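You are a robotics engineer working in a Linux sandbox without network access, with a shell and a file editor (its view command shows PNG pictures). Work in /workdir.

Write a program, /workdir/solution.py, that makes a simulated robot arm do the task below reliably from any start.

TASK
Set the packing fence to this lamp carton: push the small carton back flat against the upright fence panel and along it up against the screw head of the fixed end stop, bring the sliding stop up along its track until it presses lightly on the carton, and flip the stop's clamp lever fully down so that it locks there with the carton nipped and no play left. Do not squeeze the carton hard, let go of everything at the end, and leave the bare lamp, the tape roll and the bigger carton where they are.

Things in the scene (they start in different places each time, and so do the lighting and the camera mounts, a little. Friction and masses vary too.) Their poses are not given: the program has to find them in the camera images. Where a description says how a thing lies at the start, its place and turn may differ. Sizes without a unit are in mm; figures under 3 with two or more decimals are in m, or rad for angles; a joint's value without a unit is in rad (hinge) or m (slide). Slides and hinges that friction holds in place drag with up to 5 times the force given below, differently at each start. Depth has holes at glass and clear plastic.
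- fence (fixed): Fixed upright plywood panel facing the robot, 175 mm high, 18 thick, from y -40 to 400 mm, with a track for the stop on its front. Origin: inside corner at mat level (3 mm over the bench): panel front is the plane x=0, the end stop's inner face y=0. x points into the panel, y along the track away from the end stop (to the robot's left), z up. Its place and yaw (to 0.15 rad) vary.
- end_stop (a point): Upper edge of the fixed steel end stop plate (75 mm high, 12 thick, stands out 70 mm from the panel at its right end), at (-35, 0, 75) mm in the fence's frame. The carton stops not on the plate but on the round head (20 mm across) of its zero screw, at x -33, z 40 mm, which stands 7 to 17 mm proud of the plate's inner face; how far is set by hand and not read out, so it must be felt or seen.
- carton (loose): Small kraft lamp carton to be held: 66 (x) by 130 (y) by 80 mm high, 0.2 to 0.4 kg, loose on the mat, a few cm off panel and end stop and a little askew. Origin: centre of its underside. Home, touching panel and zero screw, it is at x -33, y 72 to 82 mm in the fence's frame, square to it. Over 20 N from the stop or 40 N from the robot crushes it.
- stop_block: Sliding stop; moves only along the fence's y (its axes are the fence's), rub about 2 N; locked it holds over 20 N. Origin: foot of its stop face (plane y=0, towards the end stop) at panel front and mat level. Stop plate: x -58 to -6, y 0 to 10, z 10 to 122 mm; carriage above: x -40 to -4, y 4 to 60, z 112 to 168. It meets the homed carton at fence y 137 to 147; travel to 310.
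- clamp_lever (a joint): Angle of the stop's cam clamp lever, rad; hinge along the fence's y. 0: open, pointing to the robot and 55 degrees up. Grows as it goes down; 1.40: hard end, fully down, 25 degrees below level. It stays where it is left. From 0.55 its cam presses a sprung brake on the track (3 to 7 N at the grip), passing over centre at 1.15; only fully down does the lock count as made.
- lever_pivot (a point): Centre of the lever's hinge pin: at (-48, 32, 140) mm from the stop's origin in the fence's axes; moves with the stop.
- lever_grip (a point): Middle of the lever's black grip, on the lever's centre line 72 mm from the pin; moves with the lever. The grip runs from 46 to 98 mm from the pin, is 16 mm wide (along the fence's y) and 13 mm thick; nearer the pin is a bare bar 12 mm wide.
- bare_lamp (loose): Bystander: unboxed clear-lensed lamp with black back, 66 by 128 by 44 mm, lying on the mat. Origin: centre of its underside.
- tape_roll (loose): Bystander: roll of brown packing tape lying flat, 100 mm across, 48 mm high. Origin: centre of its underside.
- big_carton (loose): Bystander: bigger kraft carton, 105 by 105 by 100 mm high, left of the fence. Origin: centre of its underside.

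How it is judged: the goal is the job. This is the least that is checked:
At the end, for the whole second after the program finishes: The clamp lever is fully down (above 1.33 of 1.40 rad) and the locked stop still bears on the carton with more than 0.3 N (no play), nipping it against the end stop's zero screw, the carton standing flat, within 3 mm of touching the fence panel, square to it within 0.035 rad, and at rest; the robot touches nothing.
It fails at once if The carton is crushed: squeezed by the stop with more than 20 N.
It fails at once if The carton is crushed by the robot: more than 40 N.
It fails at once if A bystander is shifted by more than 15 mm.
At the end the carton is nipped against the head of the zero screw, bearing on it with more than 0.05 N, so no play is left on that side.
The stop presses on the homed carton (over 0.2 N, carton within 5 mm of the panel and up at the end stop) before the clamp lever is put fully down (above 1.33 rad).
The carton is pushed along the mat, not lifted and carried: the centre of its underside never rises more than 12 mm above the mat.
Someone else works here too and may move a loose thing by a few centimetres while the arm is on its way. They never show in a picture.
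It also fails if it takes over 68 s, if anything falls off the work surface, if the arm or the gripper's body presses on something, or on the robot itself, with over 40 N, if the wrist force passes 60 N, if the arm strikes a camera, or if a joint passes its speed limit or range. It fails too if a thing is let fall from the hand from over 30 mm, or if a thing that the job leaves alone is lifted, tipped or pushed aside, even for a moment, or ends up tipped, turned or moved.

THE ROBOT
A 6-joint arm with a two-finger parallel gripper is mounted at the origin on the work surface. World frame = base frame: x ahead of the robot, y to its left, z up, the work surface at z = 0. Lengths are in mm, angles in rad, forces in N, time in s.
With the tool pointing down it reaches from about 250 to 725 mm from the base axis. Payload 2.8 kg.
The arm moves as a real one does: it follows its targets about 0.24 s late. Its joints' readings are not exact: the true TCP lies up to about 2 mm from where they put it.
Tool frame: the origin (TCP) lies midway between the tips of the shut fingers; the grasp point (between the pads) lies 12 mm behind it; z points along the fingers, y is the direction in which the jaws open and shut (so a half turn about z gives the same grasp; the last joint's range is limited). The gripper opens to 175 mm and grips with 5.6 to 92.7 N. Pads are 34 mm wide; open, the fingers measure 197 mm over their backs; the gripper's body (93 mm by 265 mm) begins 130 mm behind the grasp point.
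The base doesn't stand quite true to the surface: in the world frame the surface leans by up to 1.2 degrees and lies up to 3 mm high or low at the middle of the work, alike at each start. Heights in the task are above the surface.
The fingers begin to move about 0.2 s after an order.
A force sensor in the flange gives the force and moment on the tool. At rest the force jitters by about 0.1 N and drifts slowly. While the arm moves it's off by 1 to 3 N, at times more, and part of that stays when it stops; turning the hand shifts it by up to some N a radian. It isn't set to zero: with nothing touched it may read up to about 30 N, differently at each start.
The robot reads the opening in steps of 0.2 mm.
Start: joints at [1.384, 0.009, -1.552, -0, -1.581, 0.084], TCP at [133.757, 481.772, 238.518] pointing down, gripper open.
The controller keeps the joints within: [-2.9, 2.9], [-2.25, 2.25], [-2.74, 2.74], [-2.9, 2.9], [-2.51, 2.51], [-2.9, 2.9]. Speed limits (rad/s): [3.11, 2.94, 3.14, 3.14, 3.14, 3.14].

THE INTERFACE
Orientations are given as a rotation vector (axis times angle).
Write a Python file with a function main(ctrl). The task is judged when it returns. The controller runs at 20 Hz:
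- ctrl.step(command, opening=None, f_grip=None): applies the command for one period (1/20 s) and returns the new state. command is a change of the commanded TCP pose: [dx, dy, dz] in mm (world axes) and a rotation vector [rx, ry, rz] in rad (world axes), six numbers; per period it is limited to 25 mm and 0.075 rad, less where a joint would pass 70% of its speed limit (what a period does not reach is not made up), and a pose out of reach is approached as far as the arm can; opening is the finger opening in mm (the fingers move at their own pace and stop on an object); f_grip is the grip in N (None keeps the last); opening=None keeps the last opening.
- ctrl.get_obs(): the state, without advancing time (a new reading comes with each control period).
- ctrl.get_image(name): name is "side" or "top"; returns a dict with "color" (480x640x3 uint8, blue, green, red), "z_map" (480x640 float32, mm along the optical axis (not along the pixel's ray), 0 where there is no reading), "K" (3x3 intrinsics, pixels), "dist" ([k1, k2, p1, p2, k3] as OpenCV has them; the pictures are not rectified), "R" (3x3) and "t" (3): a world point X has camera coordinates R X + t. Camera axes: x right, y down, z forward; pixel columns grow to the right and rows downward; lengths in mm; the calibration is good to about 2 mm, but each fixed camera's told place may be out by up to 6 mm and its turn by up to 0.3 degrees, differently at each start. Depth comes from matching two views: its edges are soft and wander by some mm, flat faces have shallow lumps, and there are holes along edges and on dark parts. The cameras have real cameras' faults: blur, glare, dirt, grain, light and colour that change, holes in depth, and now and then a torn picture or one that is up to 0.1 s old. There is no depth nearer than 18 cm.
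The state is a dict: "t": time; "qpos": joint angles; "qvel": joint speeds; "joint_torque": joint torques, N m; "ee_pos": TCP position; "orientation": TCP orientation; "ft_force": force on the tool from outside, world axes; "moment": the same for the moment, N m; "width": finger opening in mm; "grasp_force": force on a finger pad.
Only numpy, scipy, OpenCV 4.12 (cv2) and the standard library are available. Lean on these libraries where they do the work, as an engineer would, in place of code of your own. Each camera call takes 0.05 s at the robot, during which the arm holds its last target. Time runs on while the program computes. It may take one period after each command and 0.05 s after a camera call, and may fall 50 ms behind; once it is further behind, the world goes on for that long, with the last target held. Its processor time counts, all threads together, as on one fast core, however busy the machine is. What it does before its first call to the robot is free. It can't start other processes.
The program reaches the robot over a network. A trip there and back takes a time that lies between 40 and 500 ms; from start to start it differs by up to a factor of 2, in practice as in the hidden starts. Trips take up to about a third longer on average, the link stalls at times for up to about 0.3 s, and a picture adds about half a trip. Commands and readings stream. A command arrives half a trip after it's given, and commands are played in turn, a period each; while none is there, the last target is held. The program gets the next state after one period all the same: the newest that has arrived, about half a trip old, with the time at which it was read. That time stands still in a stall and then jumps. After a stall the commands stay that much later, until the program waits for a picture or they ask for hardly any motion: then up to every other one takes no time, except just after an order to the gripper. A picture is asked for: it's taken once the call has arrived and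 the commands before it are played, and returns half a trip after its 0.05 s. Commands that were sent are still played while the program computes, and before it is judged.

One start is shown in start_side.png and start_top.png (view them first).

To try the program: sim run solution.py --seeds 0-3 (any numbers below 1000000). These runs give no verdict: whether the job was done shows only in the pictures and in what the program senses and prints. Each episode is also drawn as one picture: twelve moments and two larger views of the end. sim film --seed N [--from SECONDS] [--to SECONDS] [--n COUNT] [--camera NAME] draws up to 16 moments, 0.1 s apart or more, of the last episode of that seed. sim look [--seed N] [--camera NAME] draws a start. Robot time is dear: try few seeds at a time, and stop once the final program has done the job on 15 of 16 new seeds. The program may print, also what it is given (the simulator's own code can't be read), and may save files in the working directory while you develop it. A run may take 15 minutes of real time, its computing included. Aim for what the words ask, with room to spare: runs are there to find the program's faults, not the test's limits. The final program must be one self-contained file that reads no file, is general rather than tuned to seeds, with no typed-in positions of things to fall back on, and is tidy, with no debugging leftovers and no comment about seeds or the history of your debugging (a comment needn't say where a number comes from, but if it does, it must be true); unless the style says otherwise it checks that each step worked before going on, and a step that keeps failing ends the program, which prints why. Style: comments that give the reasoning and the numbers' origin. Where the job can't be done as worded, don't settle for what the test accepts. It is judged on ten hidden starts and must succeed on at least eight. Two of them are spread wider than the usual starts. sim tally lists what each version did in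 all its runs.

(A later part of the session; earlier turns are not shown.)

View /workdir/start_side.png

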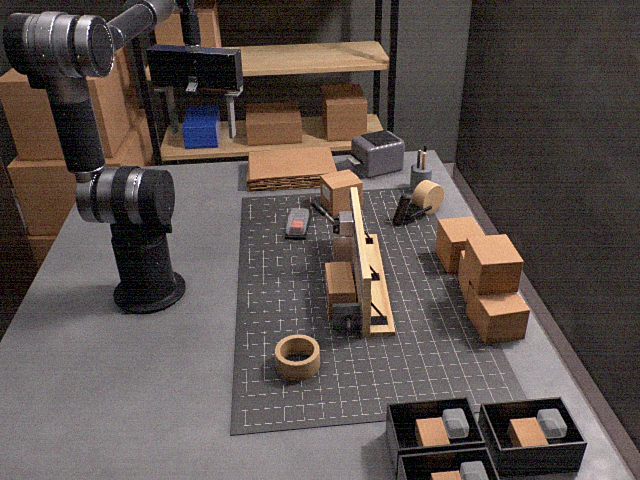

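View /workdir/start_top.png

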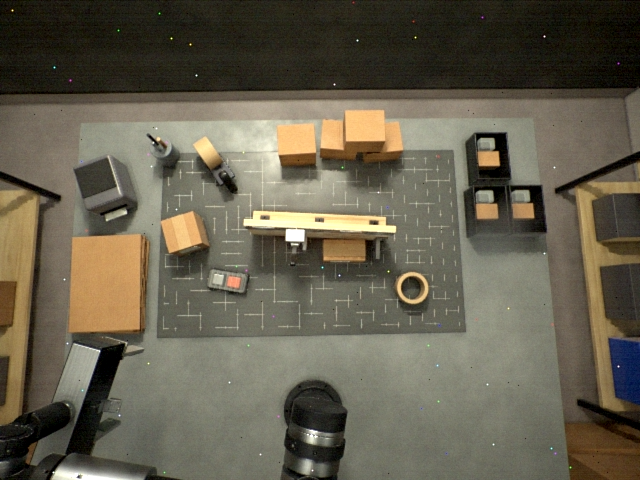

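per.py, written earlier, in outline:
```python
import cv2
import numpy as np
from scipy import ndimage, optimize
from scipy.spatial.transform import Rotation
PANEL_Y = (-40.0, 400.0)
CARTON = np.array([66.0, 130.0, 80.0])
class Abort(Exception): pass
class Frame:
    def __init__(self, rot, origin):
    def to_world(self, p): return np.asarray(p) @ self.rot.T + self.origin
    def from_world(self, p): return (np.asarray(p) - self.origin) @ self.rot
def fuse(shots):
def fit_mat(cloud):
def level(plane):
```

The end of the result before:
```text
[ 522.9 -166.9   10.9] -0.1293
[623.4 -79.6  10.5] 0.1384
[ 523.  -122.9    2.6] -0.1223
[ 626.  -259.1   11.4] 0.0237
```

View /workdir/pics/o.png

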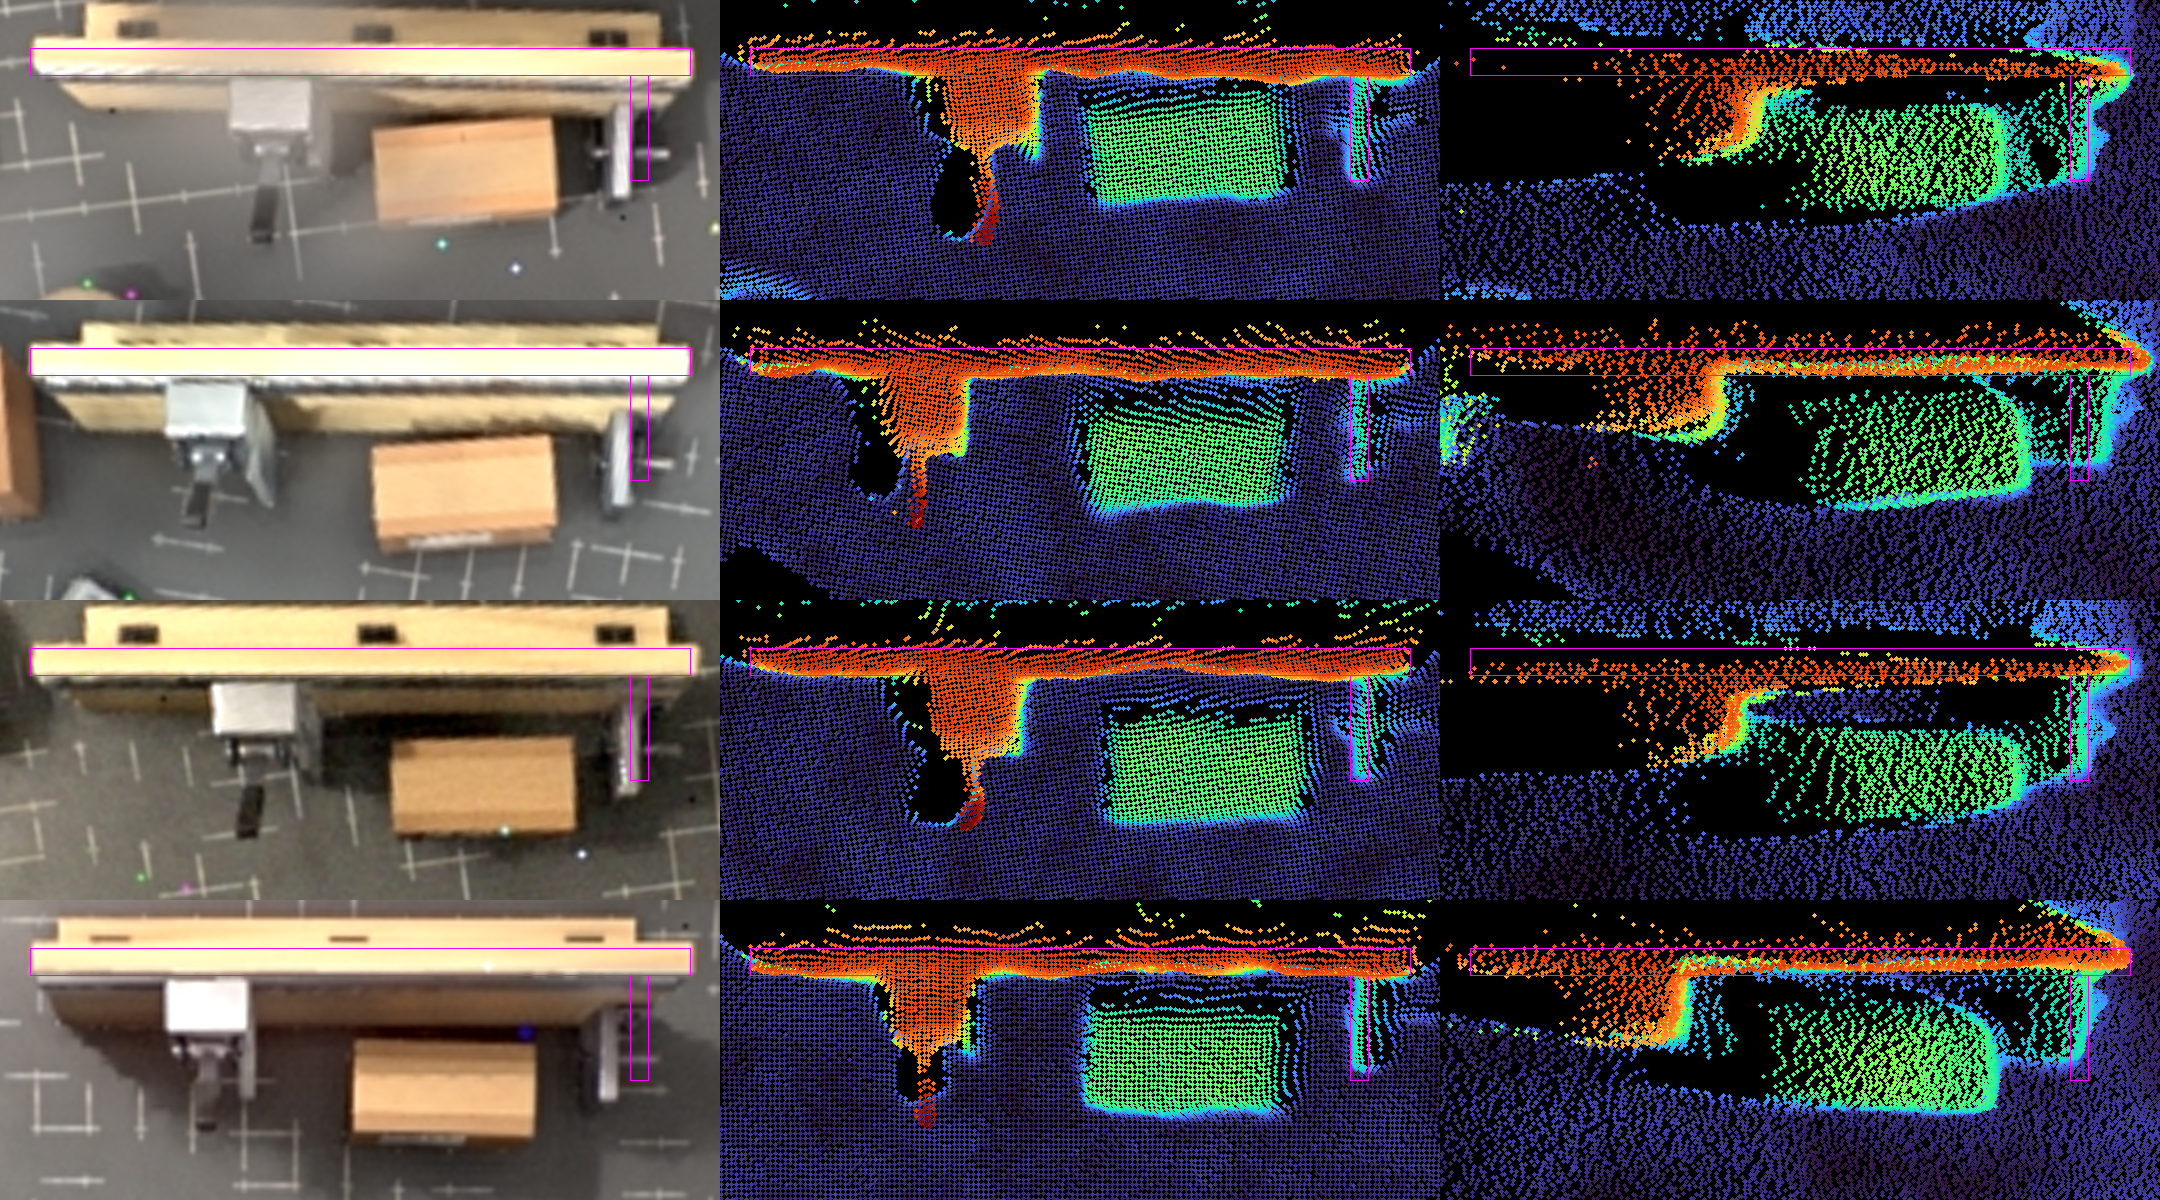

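```bash
cd /workdir; cat > lib.py <<'E'
from per import *
import pickle
DT=.05
def find_stop(cloud,fence):
    p=fence.from_world(cloud).reshape(-1,3)
    q=p[(p[:,0]>-36)&(p[:,0]<-14)&(p[:,2]>150)&(p[:,2]<185)&(p[:,1]>100)&(p[:,1]<390)]
    return np.median(q[:,1])-32
def find_carton(cloud,fence,stop):
    p=fence.from_world(cloud)
    m=(abs(p[...,2]-80)<12)&(p[...,0]>-200)&(p[...,0]<-6)&(p[...,1]>0)&(p[...,1]<330)
    m=ndimage.binary_opening(ndimage.binary_closing(m),np.ones((7,7)))
    l,n=ndimage.label(m); i=np.argmax(np.bincount(l.ravel())[1:])+1
    q=p[l==i][:,:2]; q=q[np.isfinite(q[:,0])]
    c=q.mean(0); w,v=np.linalg.eigh(np.cov(q.T)); a=v[:,1]*np.sign(v[1,1])
    return np.r_[c,np.arctan2(-a[0],a[1]),np.sqrt(12*w),len(q)]
class Arm:
    def __init__(s,ctrl):
        s.c=ctrl; s.o=ctrl.get_obs(); s.p=np.array(s.o['ee_pos']); s.R=Rotation.from_rotvec(s.o['orientation']); s.log=[]; s.tag=''; s.f0=np.zeros(3)
    def step(s,p=None,R=None,**k):
        p=s.p if p is None else s.F.to_world(p); R=s.R if R is None else R
        s.o=s.c.step(np.r_[p-s.p,(R*s.R.inv()).as_rotvec()],**k); s.p,s.R=p,R
        s.log.append((s.tag,s.o['t'],*s.cmd,*s.pos,*s.f,s.o['width'],s.o['grasp_force']))
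    cmd=property(lambda s:s.F.from_world(s.p)); pos=property(lambda s:s.F.from_world(s.o['ee_pos'])); f=property(lambda s:(s.o['ft_force']-s.f0)@s.F.rot)
    def wait(s,t,**k):
        for i in range(round(t/DT)): s.step(**k)
    def tare(s,t=.4):
        s.wait(t); fs=[]
        for i in range(4): s.step(); fs.append(s.o['ft_force'])
        s.f0=np.mean(fs,0)
    def move(s,p,R=None,v=250,**k):
        p=np.array(p,float); a=s.cmd; R0=s.R; R=R0 if R is None else R; rv=(R*R0.inv()).as_rotvec()
        n=int(max(np.linalg.norm(p-a)/v,np.linalg.norm(rv)/.9,.2)/DT)+1
        for i in range(1,n+1):
            u=i/n; u=u*u*(3-2*u); s.step(a+(p-a)*u,Rotation.from_rotvec(rv*u)*R0,**k)
    def push(s,d,v,lim,maxd):
        d=np.array(d,float); a=s.cmd
        while -s.f@d<lim and (s.cmd-a)@d<maxd: s.step(s.cmd+d*v*DT)
    def ori(s,yaw,tilt=0):
        return Rotation.from_matrix(s.F.rot)*Rotation.from_euler('y',-tilt)*Rotation.from_euler('z',yaw)*Rotation.from_euler('x',np.pi)
def start(ctrl):
    T=[ctrl.get_image('top') for i in range(3)]; S=[ctrl.get_image('side') for i in range(3)]
    ct,cs=fuse(T),fuse(S); pt,ps=fit_mat(ct),fit_mat(cs)
    ct=ct-[0,0,pt[2]-3]; cs=cs-[0,0,ps[2]-3]; pt[2]=3
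    F=find_fence(ct,level(pt)); stop=find_stop(ct,F); car=find_carton(ct,F,stop)
    print(pt,ps,F.origin,stop,car.round(2),find_carton(cs,F,stop).round(2))
    a=Arm(ctrl); a.F=F; a.imgs=[T,S]
    def side():
        S=[ctrl.get_image('side') for i in range(2)]; a.imgs.append(S); c=fuse(S)-[0,0,ps[2]-3]; r=find_carton(c,F,stop); print('side',a.o['t'],r.round(2)); return r
    a.side=side
    return a,stop,car
E
cat > e1.py <<'E'
import sys; sys.path.insert(0,'/workdir')
from lib import *
def main(ctrl):
  a,stop,car=start(ctrl)
  try:
    R=a.ori(np.pi/2,.26)
    a.tag='go'; a.move([car[0]-75,car[1],250],R,opening=0,f_grip=40); a.side()
    a.move([car[0]-75,car[1],100]); a.wait(.3); a.side()
    a.move([car[0]-65,car[1],35],v=100); a.tare(); print(a.o['qpos'])
    a.tag='fast'; a.push([1,0,0],20,8,-90-a.cmd[0]); a.wait(.5)
    a.tag='slow'; a.push([1,0,0],3,10,30); a.wait(1.); x=a.pos[0]; print('x',x)
    a.tag='back'; a.move(a.cmd-[3,0,0],v=3); a.wait(.5);a.move(a.cmd-[12,0,-70],v=100); a.side()
    a.tag='go2'; y=car[1]+65+30; a.move([x+45,y,110]); a.move([x+45,y,45],v=80); a.tare()
    a.tag='fast2'; a.push([0,-1,0],20,10,y-175); a.wait(.5)
    a.tag='slow2'; a.push([0,-1,0],3,12,35); a.wait(1.); y=a.pos[1]; print('y',y)
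    a.tag='back2'; a.move(a.cmd+[0,3,0],v=3); a.wait(.5); a.move(a.cmd+[0,5,0]); a.move([-40,y,250]); a.side()
    a.tag='go3'; gx=x+74-89; a.move([gx,stop+32,250],a.ori(0),opening=60); a.move([gx,stop+32,185],v=100); a.tare(); print(a.o['qpos'])
    a.tag='close'; a.wait(1.5,opening=0,f_grip=15); ys=a.pos[1]-32
    a.tag='slide'; a.push([0,-1,0],30,14,ys-(y-17)-8); a.wait(.5)
    a.tag='slow3'; a.push([0,-1,0],2,12,20); a.wait(2.)
    a.tag='back3'; a.move(a.cmd+[0,2,0],v=1); a.wait(.5)
  finally:
    pickle.dump((a.log,a.imgs),open('data/e1.pkl','wb'))
E
sim run e1.py --seeds 1 --film; cat > pl.py <<'E'
import pickle,sys,numpy as np
log=pickle.load(open(sys.argv[1],'rb'))[0]
tags=sys.argv[3:]
for i,r in enumerate(log):
    if i%int(sys.argv[2])==0 and (not tags or r[0] in tags): print('%-6s %5.2f | %7.2f %7.2f %6.2f | %7.2f %7.2f %6.2f | %5.1f %5.1f %5.1f | %5.1f %4.1f'%r[:13])
E
python3 pl.py data/e1.pkl 3 fast slow back fast2 slow2 back2 close slide slow3 back3
```

```text
seed 1: ran (58.38 s, 0.57 s of it while the program computed)
  peaks (forces smoothed over 0.04 s; joint_speed as a share of its limit): {'wrist_N': 29.07, 'joint_speed': 0.47}
  printed:
    [ 1.26797103e-02 -2.88547791e-03  3.00000000e+00] [ 0.01481687 -0.0094996   2.73669664] [621.88189767 -81.17870246   4.77966651] 251.4989262414776 [-5.5390e+01  1.1484e+02  1.0000e-02  5.3580e+01  1.1687e+02  6.4700e+02] [-5.2960e+01  8.6670e+01  2.0000e-02  6.5160e+01  1.3521e+02  7.2900e+02]
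    side 3.825 [-5.2040e+01  8.5320e+01 -2.0000e-02  6.6510e+01  1.3489e+02  7.3300e+02]
    side 5.225 [-52.28  83.42  -0.    65.66 138.59 744.  ]
    [ 1.19194220e-01 -2.20525853e-01 -2.20984248e+00  7.74389015e-04
     -8.79072547e-01 -1.58822275e+00]
    x -69.27155245315343
    side 19.45 [-3.4940e+01  8.1120e+01 -2.0000e-02  5.4440e+01  1.2944e+02  5.9500e+02]
    y 149.62301686607628
    side 37.1917 [-3.4020e+01  5.3750e+01 -6.0000e-02  5.0630e+01  1.1888e+02  5.1400e+02]
    [ 0.44771351  0.09340711 -1.56627149 -0.00843533 -1.47095947  0.3126806 ]
seed 1 drawn, picture: /workdir/pics/film_5_1.png
1 run
fast    7.03 | -118.39  114.84  35.00 | -120.11  114.89  35.73 |   0.6  -0.3   0.1 |   0.4  0.0
fast    7.20 | -115.39  114.84  35.00 | -120.25  114.89  35.23 |  -0.2  -0.6   0.3 |   0.4  0.0
fast    7.35 | -112.39  114.84  35.00 | -120.54  114.91  33.43 |  -1.2  -0.7  -0.0 |   0.4  0.0
fast    7.50 | -109.39  114.84  35.00 | -116.80  114.84  34.27 |  -0.4  -0.1   0.7 |   0.4  0.0
fast    7.64 | -106.39  114.84  35.00 | -113.50  114.78  34.80 |  -0.1  -0.7   0.1 |   0.4  0.0
fast    7.79 | -103.39  114.84  35.00 | -110.33  114.73  35.02 |  -0.4  -0.7   0.5 |   0.4  0.0
fast    7.95 | -100.39  114.84  35.00 | -107.07  114.68  35.14 |   0.3  -0.8   0.4 |   0.4  0.0
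fast    8.10 |  -97.39  114.84  35.00 | -104.05  114.63  35.17 |  -0.6  -0.2   0.5 |   0.4  0.0
fast    8.24 |  -94.39  114.84  35.00 | -101.19  114.58  35.20 |  -0.7   0.2  -0.3 |   0.4  0.0
fast    8.40 |  -91.39  114.84  35.00 |  -98.02  114.52  35.20 |  -0.1  -0.2   0.2 |   0.4  0.0
fast    8.55 |  -89.39  114.84  35.00 |  -95.29  114.49  35.10 |  -1.7   0.4   0.9 |   0.4  0.5
fast    8.70 |  -89.39  114.84  35.00 |  -92.20  114.42  35.13 |  -1.3  -0.1   0.1 |   0.4  0.4
fast    8.84 |  -89.39  114.84  35.00 |  -90.34  114.61  35.07 |  -1.3  -0.4   1.1 |   0.4  0.5
fast    8.98 |  -89.39  114.84  35.00 |  -89.71  114.86  35.15 |  -1.4  -0.1   0.1 |   0.4  0.4
slow    9.15 |  -88.94  114.84  35.00 |  -89.46  114.99  35.19 |  -0.8  -0.6  -0.0 |   0.4  0.3
slow    9.29 |  -88.49  114.84  35.00 |  -89.32  115.03  35.21 |  -1.2   0.1  -0.1 |   0.4  0.3
slow    9.45 |  -88.04  114.84  35.00 |  -88.99  115.06  35.20 |  -1.3  -0.3   0.1 |   0.4  0.4
slow    9.60 |  -87.59  114.84  35.00 |  -88.59  115.06  35.19 |  -1.0   0.1   0.3 |   0.4  0.4
slow    9.75 |  -87.14  114.84  35.00 |  -88.03  114.93  35.22 |  -1.1   0.3   0.5 |   0.4  0.4
slow    9.90 |  -86.69  114.84  35.00 |  -87.64  114.89  35.19 |  -1.7   0.1  -0.0 |   0.4  0.4
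slow   10.05 |  -86.24  114.84  35.00 |  -87.21  114.88  35.21 |  -1.2   0.1   0.2 |   0.4  0.4
slow   10.20 |  -85.79  114.84  35.00 |  -86.83  114.86  35.18 |  -0.8  -0.3   0.2 |   0.4  0.4
slow   10.33 |  -85.34  114.84  35.00 |  -86.29  114.84  35.22 |  -1.1  -0.2  -0.3 |   0.4  0.4
slow   10.50 |  -84.89  114.84  35.00 |  -85.80  114.84  35.23 |  -0.9  -0.0   0.3 |   0.4  0.4
slow   10.65 |  -84.44  114.84  35.00 |  -85.40  114.83  35.22 |  -1.0   0.0   0.2 |   0.4  0.5
slow   10.80 |  -83.99  114.84  35.00 |  -84.98  114.82  35.23 |  -1.2  -0.2   0.3 |   0.4  0.5
slow   10.95 |  -83.54  114.84  35.00 |  -84.43  114.82  35.24 |  -0.8   0.0   0.1 |   0.4  0.5
slow   11.10 |  -83.09  114.84  35.00 |  -84.01  114.80  35.22 |  -1.0  -0.0   0.1 |   0.4  0.5
slow   11.25 |  -82.64  114.84  35.00 |  -83.58  114.80  35.23 |  -1.2  -0.3   0.2 |   0.4  0.5
slow   11.40 |  -82.19  114.84  35.00 |  -83.16  114.86  35.23 |  -1.0  -0.5   0.4 |   0.4  0.5
slow   11.54 |  -81.74  114.84  35.00 |  -82.77  114.87  35.22 |  -1.3  -0.4   0.5 |   0.4  0.6
slow   11.70 |  -81.29  114.84  35.00 |  -82.17  114.87  35.23 |  -1.5  -0.6   0.1 |   0.4  0.5
slow   11.85 |  -80.84  114.84  35.00 |  -81.74  114.86  35.24 |  -1.6  -0.8   0.4 |   0.4  0.6
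slow   12.00 |  -80.39  114.84  35.00 |  -81.33  114.86  35.23 |  -1.2  -1.1   0.0 |   0.4  0.6
slow   12.15 |  -79.94  114.84  35.00 |  -80.92  114.85  35.22 |  -1.4  -0.6   0.3 |   0.4  0.6
slow   12.28 |  -79.49  114.84  35.00 |  -80.53  114.85  35.23 |  -1.6  -0.4   0.7 |   0.4  0.6
slow   12.45 |  -79.04  114.84  35.00 |  -79.91  114.83  35.26 |  -1.5  -0.6   1.0 |   0.4  0.6
slow   12.60 |  -78.59  114.84  35.00 |  -79.49  114.83  35.25 |  -1.6  -0.2   1.2 |   0.4  0.6
slow   12.75 |  -78.14  114.84  35.00 |  -79.08  114.81  35.22 |  -2.1  -0.1   1.2 |   0.4  0.6
slow   12.90 |  -77.69  114.84  35.00 |  -78.66  114.82  35.23 |  -1.2   0.1   0.8 |   0.4  0.6
slow   13.05 |  -77.24  114.84  35.00 |  -78.24  114.82  35.22 |  -1.7  -0.3   1.1 |   0.4  0.6
slow   13.20 |  -76.79  114.84  35.00 |  -77.67  114.79  35.24 |  -1.9  -0.5   0.9 |   0.4  0.6
slow   13.35 |  -76.34  114.84  35.00 |  -77.24  114.81  35.23 |  -1.2  -0.1   0.9 |   0.4  0.6
slow   13.50 |  -75.89  114.84  35.00 |  -76.82  114.79  35.22 |  -1.4  -0.1   1.1 |   0.4  0.6
slow   13.65 |  -75.44  114.84  35.00 |  -76.39  114.78  35.23 |  -1.0  -0.2   0.6 |   0.4  0.6
slow   13.80 |  -74.99  114.84  35.00 |  -75.97  114.76  35.23 |  -1.1  -0.1   0.4 |   0.4  0.6
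slow   13.94 |  -74.54  114.84  35.00 |  -75.55  114.78  35.23 |  -1.4   0.1   0.0 |   0.4  0.6
slow   14.10 |  -74.09  114.84  35.00 |  -74.98  114.75  35.24 |  -1.6   0.2   0.4 |   0.4  0.6
slow   14.24 |  -73.64  114.84  35.00 |  -74.58  114.76  35.22 |  -1.1   0.3   0.6 |   0.4  0.6
slow   14.40 |  -73.19  114.84  35.00 |  -74.12  114.77  35.23 |  -1.7   0.0   0.4 |   0.4  0.6
slow   14.55 |  -72.74  114.84  35.00 |  -73.68  114.73  35.23 |  -1.7   0.1   0.2 |   0.4  0.6
slow   14.70 |  -72.29  114.84  35.00 |  -73.28  114.80  35.20 |  -1.1  -0.2   0.4 |   0.4  0.5
slow   14.85 |  -71.84  114.84  35.00 |  -72.84  114.90  35.21 |  -1.5   0.1   0.7 |   0.4  0.6
slow   15.00 |  -71.39  114.84  35.00 |  -72.25  114.90  35.24 |  -1.2  -0.6   0.3 |   0.4  0.5
slow   15.15 |  -70.94  114.84  35.00 |  -71.83  114.89  35.22 |  -1.8  -0.8   0.4 |   0.4  0.6
slow   15.30 |  -70.49  114.84  35.00 |  -71.40  114.88  35.23 |  -2.3  -0.2   0.1 |   0.4  0.8
slow   15.45 |  -70.04  114.84  35.00 |  -71.07  114.88  35.15 |  -3.1  -1.9   1.4 |   0.4  1.4
slow   15.53 |  -69.59  114.84  35.00 |  -70.81  114.85  35.17 |  -3.2  -1.8   1.0 |   0.4  1.4
slow   15.75 |  -69.14  114.84  35.00 |  -70.24  114.84  35.15 |  -4.2  -1.7   1.2 |   0.4  1.7
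slow   15.90 |  -68.69  114.84  35.00 |  -69.94  114.83  35.12 |  -5.0  -2.2   1.5 |   0.4  2.1
slow   16.05 |  -68.24  114.84  35.00 |  -69.64  114.82  35.07 |  -7.2  -2.9   3.2 |   0.4  3.1
slow   16.20 |  -67.94  114.84  35.00 |  -69.39  114.80  35.00 | -12.9  -4.1   7.8 |   0.4  5.8
slow   16.35 |  -67.94  114.84  35.00 |  -69.31  114.80  34.95 | -15.9  -4.5  11.0 |   0.4  7.4
slow   16.50 |  -67.94  114.84  35.00 |  -69.28  114.79  34.94 | -17.6  -4.6  13.0 |   0.4  8.3
slow   16.64 |  -67.94  114.84  35.00 |  -69.29  114.79  34.91 | -17.8  -4.5  13.7 |   0.4  8.6
slow   16.79 |  -67.94  114.84  35.00 |  -69.25  114.80  34.95 | -18.4  -4.4  13.9 |   0.4  8.7
slow   16.94 |  -67.94  114.84  35.00 |  -69.27  114.79  34.93 | -18.4  -4.5  14.0 |   0.4  8.7
slow   17.10 |  -67.94  114.84  35.00 |  -69.27  114.78  34.93 | -18.4  -4.3  13.9 |   0.4  8.7
back   17.25 |  -68.02  114.84  35.00 |  -69.27  114.79  34.92 | -18.3  -4.4  13.8 |   0.4  8.7
back   17.40 |  -68.37  114.84  35.00 |  -69.28  114.79  34.93 | -18.4  -4.4  14.0 |   0.4  8.7
back   17.54 |  -68.92  114.84  35.00 |  -69.26  114.79  34.93 | -18.5  -4.4  13.9 |   0.4  8.7
back   17.70 |  -69.55  114.84  35.00 |  -69.26  114.78  34.95 | -18.3  -4.4  13.8 |   0.4  8.7
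back   17.84 |  -70.16  114.84  35.00 |  -69.25  114.79  34.93 | -18.5  -4.2  13.8 |   0.4  8.7
back   18.00 |  -70.66  114.84  35.00 |  -69.27  114.79  34.94 | -17.9  -4.3  13.9 |   0.4  8.6
back   18.15 |  -70.92  114.84  35.00 |  -69.46  114.80  35.01 |  -8.7  -4.3   6.5 |   0.4  4.0
back   18.30 |  -70.94  114.84  35.00 |  -69.59  114.82  35.04 |  -4.7  -2.9   3.0 |   0.4  2.1
back   18.45 |  -70.94  114.84  35.00 |  -69.69  114.86  35.07 |  -2.9  -1.9   1.2 |   0.4  0.9
back   18.60 |  -70.94  114.84  35.00 |  -69.86  114.86  35.32 |  -0.8  -0.5  -0.0 |   0.4  0.0
back   18.75 |  -71.10  114.84  35.89 |  -70.08  114.87  35.49 |  -0.2  -0.9   0.2 |   0.4  0.0
back   18.90 |  -73.05  114.84  47.28 |  -70.27  114.88  35.44 |  -0.1  -0.9   0.1 |   0.4  0.0
back   19.05 |  -76.34  114.84  66.51 |  -70.25  114.85  36.99 |   0.5  -0.3  -1.3 |   0.4  0.0
back   19.20 |  -79.83  114.84  86.85 |  -74.60  114.89  44.44 |  -0.6  -0.7  -1.3 |   0.4  0.0
back   19.35 |  -82.36  114.84 101.60 |  -75.97  114.82  62.45 |   0.2  -0.3  -0.9 |   0.4  0.0
fast2  21.84 |  -24.27  207.84  45.00 |  -24.03  209.88  45.60 |  -0.1   0.3   0.0 |   0.4  0.0
fast2  21.99 |  -24.27  204.84  45.00 |  -24.13  209.86  45.39 |  -0.3  -0.1  -0.2 |   0.4  0.0
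fast2  22.14 |  -24.27  201.84  45.00 |  -24.28  209.48  45.17 |   0.1   0.7  -0.6 |   0.4  0.0
fast2  22.29 |  -24.27  198.84  45.00 |  -24.29  205.93  44.85 |   0.2  -0.0   0.0 |   0.4  0.0
fast2  22.44 |  -24.27  195.84  45.00 |  -24.53  202.47  44.35 |   0.2  -0.1  -0.2 |   0.4  0.0
fast2  22.59 |  -24.27  192.84  45.00 |  -24.73  199.29  43.91 |   0.1   0.8   0.2 |   0.4  0.0
fast2  22.74 |  -24.27  189.84  45.00 |  -24.57  196.30  44.34 |   0.2  -0.3  -0.6 |   0.4  0.0
fast2  22.89 |  -24.27  186.84  45.00 |  -24.30  193.40  44.94 |   0.6   0.8  -0.4 |   0.4  0.0
fast2  23.04 |  -24.27  183.84  45.00 |  -24.24  190.43  45.14 |  -0.5   0.7  -0.5 |   0.4  0.0
fast2  23.18 |  -24.27  180.84  45.00 |  -24.21  187.78  45.18 |   0.4   0.2  -0.6 |   0.4  0.0
fast2  23.34 |  -24.27  177.84  45.00 |  -24.20  184.46  45.22 |  -0.9   0.2  -0.4 |   0.4  0.0
fast2  23.49 |  -24.27  174.84  45.00 |  -24.21  181.48  45.21 |  -0.1  -0.2  -0.6 |   0.4  0.0
fast2  23.64 |  -24.27  174.84  45.00 |  -24.19  178.65  45.22 |  -0.6   1.3  -0.3 |   0.4  0.6
fast2  23.79 |  -24.27  174.84  45.00 |  -24.20  176.16  45.24 |  -0.5   0.9  -0.2 |   0.4  0.6
fast2  23.93 |  -24.27  174.84  45.00 |  -24.20  175.29  45.23 |  -0.5   1.2  -0.7 |   0.4  0.6
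slow2  24.08 |  -24.27  174.54  45.00 |  -24.19  175.08  45.23 |  -0.5   1.4  -0.7 |   0.4  0.7
slow2  24.24 |  -24.27  174.09  45.00 |  -24.21  174.93  45.24 |  -0.4   1.2  -0.3 |   0.4  0.6
slow2  24.38 |  -24.27  173.64  45.00 |  -24.20  174.59  45.24 |  -0.6   1.7  -0.7 |   0.4  0.6
slow2  24.54 |  -24.27  173.19  45.00 |  -24.20  174.21  45.21 |  -0.1   1.5  -0.0 |   0.4  0.7
slow2  24.69 |  -24.27  172.74  45.00 |  -24.22  173.77  45.20 |  -0.1   2.0   0.6 |   0.4  0.7
slow2  24.83 |  -24.27  172.29  45.00 |  -24.22  173.33  45.19 |  -0.3   2.0   1.1 |   0.4  0.8
slow2  24.99 |  -24.27  171.84  45.00 |  -24.22  172.82  45.22 |   0.2   1.3  -0.9 |   0.4  0.5
slow2  25.14 |  -24.27  171.39  45.00 |  -24.23  172.35  45.20 |   0.5   1.3   0.2 |   0.4  0.6
slow2  25.29 |  -24.27  170.94  45.00 |  -24.24  171.94  45.17 |   0.5   1.8   0.8 |   0.4  0.6
slow2  25.43 |  -24.27  170.49  45.00 |  -24.24  171.54  45.18 |   0.2   1.7   1.3 |   0.4  0.7
slow2  25.59 |  -24.27  170.04  45.00 |  -24.23  171.06  45.18 |   0.0   2.0   1.0 |   0.4  0.7
slow2  25.73 |  -24.27  169.59  45.00 |  -24.25  170.62  45.16 |   0.6   1.6   1.1 |   0.4  0.7
slow2  25.88 |  -24.27  169.14  45.00 |  -24.24  170.12  45.21 |   0.2   1.5  -0.7 |   0.4  0.5
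slow2  26.04 |  -24.27  168.69  45.00 |  -24.26  169.65  45.19 |   0.4   1.0  -0.0 |   0.4  0.6
slow2  26.19 |  -24.27  168.24  45.00 |  -24.27  169.25  45.17 |  -0.2   1.5   0.0 |   0.4  0.6
slow2  26.34 |  -24.27  167.79  45.00 |  -24.28  168.83  45.15 |   0.4   1.8   0.7 |   0.4  0.7
slow2  26.49 |  -24.27  167.34  45.00 |  -24.28  168.37  45.14 |  -0.0   1.5   0.5 |   0.4  0.7
slow2  26.64 |  -24.27  166.89  45.00 |  -24.30  167.90  45.11 |  -0.0   1.5   1.0 |   0.4  0.7
slow2  26.78 |  -24.27  166.44  45.00 |  -24.31  167.48  45.10 |  -0.0   1.5   1.2 |   0.4  0.7
slow2  26.93 |  -24.27  165.99  45.00 |  -24.35  167.01  45.06 |  -0.1   1.4   1.1 |   0.4  0.7
slow2  27.09 |  -24.27  165.54  45.00 |  -24.33  166.58  45.12 |  -0.0   1.0  -0.7 |   0.4  0.5
slow2  27.24 |  -24.27  165.09  45.00 |  -24.35  166.29  45.11 |   0.0   1.1  -0.4 |   0.4  0.5
slow2  27.39 |  -24.27  164.64  45.00 |  -24.36  165.92  45.09 |  -0.1   1.5  -0.3 |   0.4  0.6
slow2  27.54 |  -24.27  164.19  45.00 |  -24.36  165.49  45.08 |   0.2   1.4   0.3 |   0.4  0.7
slow2  27.69 |  -24.27  163.74  45.00 |  -24.36  165.06  45.08 |  -0.1   1.6   1.2 |   0.4  0.7
slow2  27.84 |  -24.27  163.29  45.00 |  -24.39  164.61  45.05 |  -0.0   1.8   1.1 |   0.4  0.7
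slow2  27.99 |  -24.27  162.84  45.00 |  -24.41  164.13  45.04 |   0.2   2.1   1.0 |   0.4  0.7
slow2  28.13 |  -24.27  162.39  45.00 |  -24.42  163.71  45.01 |   0.5   1.7   1.1 |   0.4  0.7
slow2  28.29 |  -24.27  161.94  45.00 |  -24.44  163.23  44.99 |   0.6   1.2   1.0 |   0.4  0.7
slow2  28.44 |  -24.27  161.49  45.00 |  -24.46  162.79  44.98 |   0.4   1.1   0.9 |   0.4  0.7
slow2  28.58 |  -24.27  161.04  45.00 |  -24.47  162.36  44.97 |   0.3   1.2   0.8 |   0.4  0.7
slow2  28.74 |  -24.27  160.59  45.00 |  -24.50  161.87  44.92 |   0.1   1.7   0.7 |   0.4  0.7
slow2  28.89 |  -24.27  160.14  45.00 |  -24.44  161.39  44.99 |   0.1   1.2  -0.7 |   0.4  0.5
slow2  29.03 |  -24.27  159.69  45.00 |  -24.40  160.95  45.02 |   0.4   1.2  -1.1 |   0.4  0.4
slow2  29.19 |  -24.27  159.24  45.00 |  -24.30  160.50  45.11 |   0.4   1.3  -1.7 |   0.4  0.4
slow2  29.34 |  -24.27  158.79  45.00 |  -24.26  160.09  45.16 |  -0.6   1.1  -1.5 |   0.4  0.4
slow2  29.49 |  -24.27  158.34  45.00 |  -24.22  159.67  45.18 |  -0.4   1.2  -1.2 |   0.4  0.4
slow2  29.63 |  -24.27  157.89  45.00 |  -24.20  159.24  45.21 |  -0.1   0.9  -1.1 |   0.4  0.5
slow2  29.79 |  -24.27  157.44  45.00 |  -24.19  158.77  45.22 |  -0.7   1.2  -1.3 |   0.4  0.5
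slow2  29.93 |  -24.27  156.99  45.00 |  -24.18  158.34  45.23 |  -0.8   1.0  -1.4 |   0.4  0.5
slow2  30.08 |  -24.27  156.54  45.00 |  -24.16  157.89  45.25 |  -1.2   1.0  -0.9 |   0.4  0.5
slow2  30.24 |  -24.27  156.09  45.00 |  -24.15  157.41  45.27 |  -0.7   1.8  -1.4 |   0.4  0.5
slow2  30.39 |  -24.27  155.64  45.00 |  -24.15  156.95  45.26 |  -0.9   1.9  -1.2 |   0.4  0.5
slow2  30.53 |  -24.27  155.19  45.00 |  -24.14  156.54  45.27 |  -0.5   1.9  -1.3 |   0.4  0.5
slow2  30.69 |  -24.27  154.74  45.00 |  -24.14  156.05  45.27 |  -0.7   1.8  -1.3 |   0.4  0.5
slow2  30.84 |  -24.27  154.29  45.00 |  -24.12  155.61  45.29 |  -0.2   1.6  -1.2 |   0.4  0.5
slow2  30.99 |  -24.27  153.84  45.00 |  -24.10  155.16  45.32 |  -0.3   0.9  -1.2 |   0.4  0.5
slow2  31.14 |  -24.27  153.39  45.00 |  -24.08  154.70  45.33 |  -0.9   1.3  -1.6 |   0.4  0.5
slow2  31.29 |  -24.27  152.94  45.00 |  -24.07  154.26  45.35 |  -0.8   0.9  -1.1 |   0.4  0.5
slow2  31.44 |  -24.27  152.49  45.00 |  -24.09  153.81  45.33 |  -0.8   0.9  -0.9 |   0.4  0.5
slow2  31.58 |  -24.27  152.04  45.00 |  -24.08  153.37  45.36 |  -1.1   0.9  -1.1 |   0.4  0.5
slow2  31.74 |  -24.27  151.59  45.00 |  -24.05  152.90  45.38 |  -1.1   0.9  -1.0 |   0.4  0.5
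slow2  31.88 |  -24.27  151.14  45.00 |  -24.06  152.49  45.38 |  -1.4   1.2  -1.3 |   0.4  0.5
slow2  32.04 |  -24.27  150.69  45.00 |  -24.05  152.01  45.40 |  -0.7   1.2  -1.1 |   0.4  0.5
slow2  32.19 |  -24.27  150.24  45.00 |  -24.02  151.56  45.43 |  -1.0   1.1  -1.2 |   0.4  0.5
slow2  32.33 |  -24.27  149.79  45.00 |  -24.01  151.14  45.44 |  -0.8   1.1  -1.1 |   0.4  0.5
slow2  32.49 |  -24.27  149.34  45.00 |  -23.99  150.68  45.46 |  -1.1   1.7  -1.0 |   0.4  0.5
slow2  32.64 |  -24.27  148.89  45.00 |  -23.98  150.22  45.48 |  -0.8   1.3  -1.1 |   0.4  0.5
slow2  32.79 |  -24.27  148.44  45.00 |  -23.97  149.77  45.49 |  -1.2   1.3  -1.0 |   0.4  0.5
slow2  32.93 |  -24.27  147.99  45.00 |  -23.97  149.71  45.50 |  -1.3   3.8  -0.5 |   0.4  1.8
slow2  33.08 |  -24.27  147.54  45.00 |  -23.95  149.66  45.52 |  -2.2   6.5   0.3 |   0.4  3.1
slow2  33.23 |  -24.27  147.09  45.00 |  -23.97  149.68  45.49 |  -2.9   8.4   0.8 |   0.4  4.1
slow2  33.39 |  -24.27  146.64  45.00 |  -23.95  149.65  45.53 |  -3.4  10.2   1.7 |   0.4  5.1
slow2  33.54 |  -24.27  146.19  45.00 |  -23.95  149.63  45.54 |  -3.4  12.6   1.8 |   0.4  6.0
slow2  33.69 |  -24.27  146.19  45.00 |  -23.96  149.64  45.54 |  -3.6  14.1   2.0 |   0.4  7.0
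slow2  33.83 |  -24.27  146.19  45.00 |  -23.94  149.64  45.57 |  -3.9  15.9   2.3 |   0.4  7.9
slow2  33.99 |  -24.27  146.19  45.00 |  -23.96  149.64  45.56 |  -3.9  16.5   2.7 |   0.4  8.3
slow2  34.14 |  -24.27  146.19  45.00 |  -23.95  149.65  45.57 |  -3.9  16.8   2.7 |   0.4  8.4
slow2  34.29 |  -24.27  146.19  45.00 |  -23.96  149.63  45.57 |  -4.0  16.9   2.7 |   0.4  8.4
slow2  34.44 |  -24.27  146.19  45.00 |  -23.95  149.64  45.58 |  -4.1  16.9   2.9 |   0.4  8.4
back2  34.59 |  -24.27  146.21  45.00 |  -23.96  149.64  45.56 |  -3.9  16.9   2.7 |   0.4  8.4
back2  34.74 |  -24.27  146.47  45.00 |  -23.97  149.65  45.55 |  -4.0  17.2   2.7 |   0.4  8.4
back2  34.89 |  -24.27  146.97  45.00 |  -23.95  149.63  45.57 |  -4.2  16.9   2.7 |   0.4  8.4
back2  35.04 |  -24.27  147.58  45.00 |  -23.96  149.63  45.56 |  -4.0  17.0   2.6 |   0.4  8.4
back2  35.19 |  -24.27  148.21  45.00 |  -23.95  149.64  45.56 |  -4.0  17.0   2.5 |   0.4  8.4
back2  35.34 |  -24.27  148.76  45.00 |  -23.93  149.64  45.58 |  -3.3  16.8   2.4 |   0.4  8.4
back2  35.49 |  -24.27  149.11  45.00 |  -23.91  149.64  45.59 |  -2.9  16.7   2.5 |   0.4  8.4
back2  35.64 |  -24.27  149.19  45.00 |  -23.92  149.71  45.58 |  -1.9  12.7   1.8 |   0.4  6.4
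back2  35.79 |  -24.27  149.19  45.00 |  -23.91  149.73  45.58 |  -1.4  10.4   1.1 |   0.4  5.3
back2  35.93 |  -24.27  149.19  45.00 |  -23.89  149.74  45.60 |  -1.0   9.9   0.8 |   0.4  4.9
back2  36.09 |  -24.27  149.19  45.00 |  -23.92  149.75  45.57 |  -0.9   9.8   0.5 |   0.4  4.8
back2  36.24 |  -24.27  152.43  45.00 |  -23.89  149.75  45.59 |  -1.0   9.7   0.8 |   0.4  4.8
back2  36.38 |  -24.43  154.14  47.04 |  -23.90  149.77  45.60 |  -1.5   7.1  -0.1 |   0.4  3.5
back2  36.53 |  -26.47  153.55  73.71 |  -23.56  150.11  45.93 |  -0.0  -0.1  -0.6 |   0.4  0.0
back2  36.68 |  -30.08  152.50 120.65 |  -26.08  152.25  47.44 |  -0.1  -0.6  -1.8 |   0.4  0.0
back2  36.84 |  -34.20  151.31 174.35 |  -27.73  152.81  71.23 |  -0.9  -0.5  -4.2 |   0.4  0.0
back2  36.99 |  -37.80  150.26 221.29 |  -29.12  151.95 113.05 |  -0.5  -0.5  -0.6 |   0.4  0.0
back2  37.14 |  -39.84  149.67 247.96 |  -31.37  151.00 163.16 |   0.2   0.1  -0.8 |   0.4  0.0
close  40.83 |  -84.27  283.50 185.00 |  -84.10  283.63 185.63 |   0.2   0.3   0.2 |  60.0  0.0
close  40.98 |  -84.27  283.50 185.00 |  -84.13  283.60 185.47 |   0.4   0.2   0.4 |  60.0  0.0
close  41.12 |  -84.27  283.50 185.00 |  -84.18  283.59 185.28 |   0.4   0.1   0.2 |  32.5  0.0
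close  41.27 |  -84.27  283.50 185.00 |  -84.24  283.83 185.18 |   0.1  -0.5   3.1 |  16.0 15.0
close  41.42 |  -84.27  283.50 185.00 |  -84.25  283.84 185.19 |  -0.0  -0.7   3.2 |  16.0 15.0
close  41.58 |  -84.27  283.50 185.00 |  -84.25  283.83 185.18 |  -0.3  -0.3   3.0 |  16.0 15.0
close  41.73 |  -84.27  283.50 185.00 |  -84.25  283.84 185.19 |  -0.0  -0.4   3.2 |  16.0 15.0
close  41.88 |  -84.27  283.50 185.00 |  -84.25  283.85 185.18 |   0.1  -0.5   3.2 |  16.0 15.0
close  42.02 |  -84.27  283.50 185.00 |  -84.26  283.83 185.17 |  -0.2  -0.5   3.0 |  16.0 15.0
close  42.17 |  -84.27  283.50 185.00 |  -84.25  283.83 185.18 |  -0.1  -0.5   3.1 |  16.0 15.0
slide  42.33 |  -84.27  279.00 185.00 |  -84.25  283.82 185.17 |  -0.2  -0.4   2.8 |  16.0 15.0
slide  42.48 |  -84.27  274.50 185.00 |  -84.29  283.83 185.13 |   0.5  -0.3   4.8 |  16.0 15.0
slide  42.62 |  -84.27  270.00 185.00 |  -84.46  282.07 184.82 |  -7.8   2.9  16.8 |  16.0 15.0
slide  42.77 |  -84.27  265.50 185.00 |  -84.48  278.11 184.84 |  -7.5   1.8  15.5 |  16.0 15.0
slide  42.92 |  -84.27  261.00 185.00 |  -84.50  273.64 184.87 |  -6.9   2.4  15.8 |  16.0 15.0
slide  43.08 |  -84.27  256.50 185.00 |  -84.50  269.10 184.88 |  -7.2   1.7  15.5 |  16.0 15.0
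slide  43.23 |  -84.27  252.00 185.00 |  -84.52  264.55 184.91 |  -7.8   3.3  15.4 |  16.0 15.0
slide  43.38 |  -84.27  247.50 185.00 |  -84.54  260.01 184.94 |  -7.0   2.1  16.6 |  16.0 15.0
slide  43.52 |  -84.27  243.00 185.00 |  -84.58  255.44 184.93 |  -7.2   2.8  15.7 |  16.0 15.0
slide  43.67 |  -84.27  238.50 185.00 |  -84.59  250.88 184.94 |  -7.1   2.1  16.2 |  16.0 15.0
slide  43.83 |  -84.27  234.00 185.00 |  -84.63  246.46 184.95 |  -5.7   2.4  16.4 |  16.0 15.0
slide  43.98 |  -84.27  229.50 185.00 |  -84.66  241.93 184.93 |  -6.9   2.5  16.6 |  16.0 15.0
slide  44.12 |  -84.27  225.00 185.00 |  -84.68  237.41 184.95 |  -6.9   2.6  16.6 |  16.0 15.0
slide  44.27 |  -84.27  220.50 185.00 |  -84.70  232.89 184.96 |  -7.5   2.8  15.9 |  16.0 15.0
slide  44.42 |  -84.27  216.00 185.00 |  -84.70  228.37 185.00 |  -7.8   2.7  17.1 |  16.0 15.0
slide  44.58 |  -84.27  211.50 185.00 |  -84.73  223.86 184.99 |  -7.6   2.1  16.4 |  16.0 15.0
slide  44.73 |  -84.27  207.00 185.00 |  -84.74  219.35 185.01 |  -8.5   2.6  16.8 |  16.0 15.0
slide  44.88 |  -84.27  202.50 185.00 |  -84.74  214.86 185.04 |  -8.3   1.7  17.8 |  16.0 15.0
slide  45.02 |  -84.27  198.00 185.00 |  -84.75  210.33 185.05 |  -8.7   2.5  17.7 |  16.0 15.0
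slide  45.17 |  -84.27  193.50 185.00 |  -84.76  205.82 185.06 |  -9.5   2.9  19.1 |  16.0 15.0
slide  45.33 |  -84.27  189.00 185.00 |  -84.76  201.31 185.08 |  -9.2   2.8  18.5 |  16.0 15.0
slide  45.48 |  -84.27  184.50 185.00 |  -84.77  196.79 185.10 | -10.1   2.7  19.7 |  16.0 15.0
slide  45.62 |  -84.27  180.00 185.00 |  -84.78  192.28 185.10 | -11.1   1.9  19.8 |  16.0 15.0
slide  45.77 |  -84.27  175.50 185.00 |  -84.77  188.02 185.12 | -11.3   2.0  20.0 |  16.0 15.0
slide  45.92 |  -84.27  171.00 185.00 |  -84.78  183.25 185.15 | -11.7   3.0  20.9 |  16.0 15.0
slide  46.08 |  -84.27  171.00 185.00 |  -84.77  178.73 185.18 | -12.8   3.0  20.6 |  16.0 15.0
slide  46.23 |  -84.27  171.00 185.00 |  -84.78  174.98 185.20 | -12.5   2.1  21.5 |  16.0 15.0
slide  46.37 |  -84.27  171.00 185.00 |  -84.79  173.60 185.19 | -12.4   2.1  21.4 |  16.0 15.0
slow3  46.52 |  -84.27  170.80 185.00 |  -84.79  173.23 185.18 | -12.9   2.2  21.8 |  16.0 15.0
slow3  46.67 |  -84.27  170.50 185.00 |  -84.82  173.11 185.18 | -12.6   2.2  21.8 |  16.0 15.0
slow3  46.83 |  -84.27  170.20 185.00 |  -84.80  172.93 185.19 | -12.4   2.4  21.6 |  16.0 15.0
slow3  46.97 |  -84.27  169.90 185.00 |  -84.80  172.67 185.19 | -12.7   2.1  21.7 |  16.0 15.0
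slow3  47.12 |  -84.27  169.60 185.00 |  -84.80  172.36 185.19 | -12.7   2.3  21.5 |  16.0 15.0
slow3  47.27 |  -84.27  169.30 185.00 |  -84.80  172.06 185.20 | -12.2   2.3  21.3 |  16.0 15.0
slow3  47.42 |  -84.27  169.00 185.00 |  -84.80  171.76 185.21 | -12.7   2.0  21.4 |  16.0 15.0
slow3  47.58 |  -84.27  168.70 185.00 |  -84.81  171.46 185.20 | -12.7   1.9  21.8 |  16.0 15.0
slow3  47.73 |  -84.27  168.40 185.00 |  -84.83  171.16 185.17 | -12.5   2.1  21.7 |  16.0 15.0
slow3  47.88 |  -84.27  168.10 185.00 |  -84.79  170.85 185.19 | -12.4   2.6  21.9 |  16.0 15.0
slow3  48.02 |  -84.27  167.80 185.00 |  -84.82  170.56 185.19 | -11.8   2.5  21.9 |  16.0 15.0
slow3  48.17 |  -84.27  167.50 185.00 |  -84.81  170.23 185.19 | -11.7   2.4  21.8 |  16.0 15.0
slow3  48.32 |  -84.27  167.20 185.00 |  -84.82  169.95 185.18 | -12.0   2.3  22.2 |  16.0 15.0
slow3  48.48 |  -84.27  166.90 185.00 |  -84.80  169.63 185.19 | -12.2   2.3  22.4 |  16.0 15.0
slow3  48.62 |  -84.27  166.60 185.00 |  -84.84  169.32 185.17 | -12.2   2.6  21.8 |  16.0 15.0
slow3  48.77 |  -84.27  166.30 185.00 |  -84.84  169.03 185.18 | -12.1   2.6  22.0 |  16.0 15.0
slow3  48.92 |  -84.27  166.00 185.00 |  -84.82  168.72 185.18 | -12.3   2.6  22.3 |  16.0 15.0
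slow3  49.08 |  -84.27  165.70 185.00 |  -84.81  168.42 185.19 | -12.4   2.2  22.8 |  16.0 15.0
slow3  49.23 |  -84.27  165.40 185.00 |  -84.82  168.12 185.19 | -12.4   2.4  23.0 |  16.0 15.0
slow3  49.37 |  -84.27  165.10 185.00 |  -84.82  167.83 185.17 | -11.7   1.9  21.4 |  16.0 15.0
slow3  49.52 |  -84.27  164.80 185.00 |  -84.84  167.52 185.18 | -12.3   1.8  21.4 |  16.0 15.0
slow3  49.67 |  -84.27  164.50 185.00 |  -84.85  167.20 185.17 | -12.5   2.0  21.8 |  16.0 15.0
slow3  49.83 |  -84.27  164.20 185.00 |  -84.85  166.90 185.17 | -12.4   1.6  22.2 |  16.0 15.0
slow3  49.98 |  -84.27  163.90 185.00 |  -84.85  166.61 185.16 | -12.9   2.0  22.3 |  16.0 15.0
slow3  50.12 |  -84.27  163.60 185.00 |  -84.84  166.28 185.17 | -13.1   2.1  22.6 |  16.0 15.0
slow3  50.27 |  -84.27  163.30 185.00 |  -84.85  165.99 185.17 | -12.5   2.1  22.3 |  16.0 15.0
slow3  50.42 |  -84.27  163.00 185.00 |  -84.86  165.68 185.17 | -12.8   2.1  22.8 |  16.0 15.0
slow3  50.58 |  -84.27  162.70 185.00 |  -84.86  165.37 185.18 | -12.8   2.1  23.4 |  16.0 15.0
slow3  50.73 |  -84.27  162.40 185.00 |  -84.84  165.08 185.18 | -13.0   2.1  23.6 |  16.0 15.0
slow3  50.88 |  -84.27  162.10 185.00 |  -84.86  165.06 185.18 | -11.6   3.1  21.9 |  16.0 15.0
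slow3  51.02 |  -84.27  161.80 185.00 |  -84.88  165.02 185.17 | -11.2   4.2  21.7 |  16.0 15.0
slow3  51.17 |  -84.27  161.50 185.00 |  -84.90  165.00 185.14 | -11.5   5.0  22.4 |  16.0 15.0
slow3  51.33 |  -84.27  161.20 185.00 |  -84.93  164.96 185.11 | -11.6   6.0  21.5 |  16.0 15.0
slow3  51.48 |  -84.27  160.90 185.00 |  -84.94  164.93 185.10 | -11.8   6.9  22.0 |  16.0 15.0
slow3  51.61 |  -84.27  160.60 185.00 |  -84.96  164.92 185.07 | -11.8   7.6  21.5 |  16.0 15.0
slow3  51.77 |  -84.27  160.30 185.00 |  -84.96  164.88 185.06 | -11.5   8.9  22.1 |  16.0 15.0
slow3  51.92 |  -84.27  160.00 185.00 |  -84.99  164.85 185.03 | -12.1   9.5  21.6 |  16.0 15.0
slow3  52.08 |  -84.27  159.70 185.00 |  -85.01  164.81 185.01 | -12.0  10.1  21.9 |  16.0 15.0
slow3  52.23 |  -84.27  159.40 185.00 |  -85.03  164.77 184.98 | -12.3  10.7  21.6 |  16.0 15.0
slow3  52.37 |  -84.27  159.10 185.00 |  -85.03  164.76 184.98 | -12.0  11.8  22.3 |  16.0 15.0
slow3  52.52 |  -84.27  159.00 185.00 |  -85.07  164.72 184.92 | -12.1  12.6  21.8 |  16.0 15.0
slow3  52.67 |  -84.27  159.00 185.00 |  -85.06  164.70 184.91 | -12.1  13.2  22.2 |  16.0 15.0
slow3  52.83 |  -84.27  159.00 185.00 |  -85.07  164.68 184.91 | -12.4  14.0  22.5 |  16.0 15.0
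slow3  52.98 |  -84.27  159.00 185.00 |  -85.08  164.68 184.91 | -12.5  13.8  22.8 |  16.0 15.0
slow3  53.12 |  -84.27  159.00 185.00 |  -85.08  164.69 184.91 | -12.5  13.9  22.5 |  16.0 15.0
slow3  53.27 |  -84.27  159.00 185.00 |  -85.09  164.67 184.90 | -12.3  14.0  22.5 |  16.0 15.0
slow3  53.42 |  -84.27  159.00 185.00 |  -85.07  164.69 184.91 | -12.3  14.0  22.7 |  16.0 15.0
slow3  53.58 |  -84.27  159.00 185.00 |  -85.09  164.68 184.91 | -12.5  13.8  22.6 |  16.0 15.0
slow3  53.73 |  -84.27  159.00 185.00 |  -85.08  164.68 184.90 | -12.6  14.1  22.6 |  16.0 15.0
slow3  53.88 |  -84.27  159.00 185.00 |  -85.09  164.68 184.89 | -12.4  13.8  22.5 |  16.0 15.0
slow3  54.02 |  -84.27  159.00 185.00 |  -85.08  164.68 184.90 | -12.3  13.9  22.7 |  16.0 15.0
slow3  54.17 |  -84.27  159.00 185.00 |  -85.09  164.67 184.90 | -12.5  13.9  22.6 |  16.0 15.0
slow3  54.32 |  -84.27  159.00 185.00 |  -85.08  164.67 184.90 | -12.3  13.9  22.7 |  16.0 15.0
back3  54.48 |  -84.27  159.00 185.00 |  -85.08  164.68 184.90 | -12.2  13.9  22.5 |  16.0 15.0
back3  54.61 |  -84.27  159.05 185.00 |  -85.09  164.68 184.89 | -12.7  13.9  22.5 |  16.0 15.0
back3  54.77 |  -84.27  159.15 185.00 |  -85.08  164.68 184.90 | -12.4  14.1  22.6 |  16.0 15.0
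back3  54.92 |  -84.27  159.30 185.00 |  -85.09  164.67 184.90 | -12.5  14.1  22.4 |  16.0 15.0
back3  55.07 |  -84.27  159.47 185.00 |  -85.08  164.68 184.91 | -12.4  13.7  22.4 |  16.0 15.0
back3  55.23 |  -84.27  159.67 185.00 |  -85.10  164.66 184.89 | -12.7  13.9  22.2 |  16.0 15.0
back3  55.38 |  -84.27  159.89 185.00 |  -85.09  164.69 184.88 | -12.3  14.1  22.5 |  16.0 15.0
back3  55.52 |  -84.27  160.11 185.00 |  -85.09  164.68 184.90 | -12.3  14.2  22.6 |  16.0 15.0
back3  55.67 |  -84.27  160.32 185.00 |  -85.08  164.68 184.90 | -12.6  14.1  22.4 |  16.0 15.0
back3  55.83 |  -84.27  160.52 185.00 |  -85.08  164.68 184.91 | -12.3  14.2  22.4 |  16.0 15.0
back3  55.98 |  -84.27  160.70 185.00 |  -85.09  164.69 184.90 | -12.3  14.4  22.5 |  16.0 15.0
back3  56.12 |  -84.27  160.84 185.00 |  -85.08  164.70 184.89 | -12.4  14.5  21.5 |  16.0 15.0
back3  56.27 |  -84.27  160.95 185.00 |  -85.09  164.69 184.89 | -12.2  14.6  21.5 |  16.0 15.0
back3  56.42 |  -84.27  161.00 185.00 |  -85.09  164.68 184.89 | -12.4  14.8  21.7 |  16.0 15.0
back3  56.58 |  -84.27  161.00 185.00 |  -85.08  164.69 184.89 | -12.2  14.7  21.7 |  16.0 15.0
back3  56.72 |  -84.27  161.00 185.00 |  -85.10  164.69 184.88 | -12.4  14.9  21.7 |  16.0 15.0
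back3  56.88 |  -84.27  161.00 185.00 |  -85.10  164.70 184.89 | -12.3  14.5  21.8 |  16.0 15.0
```

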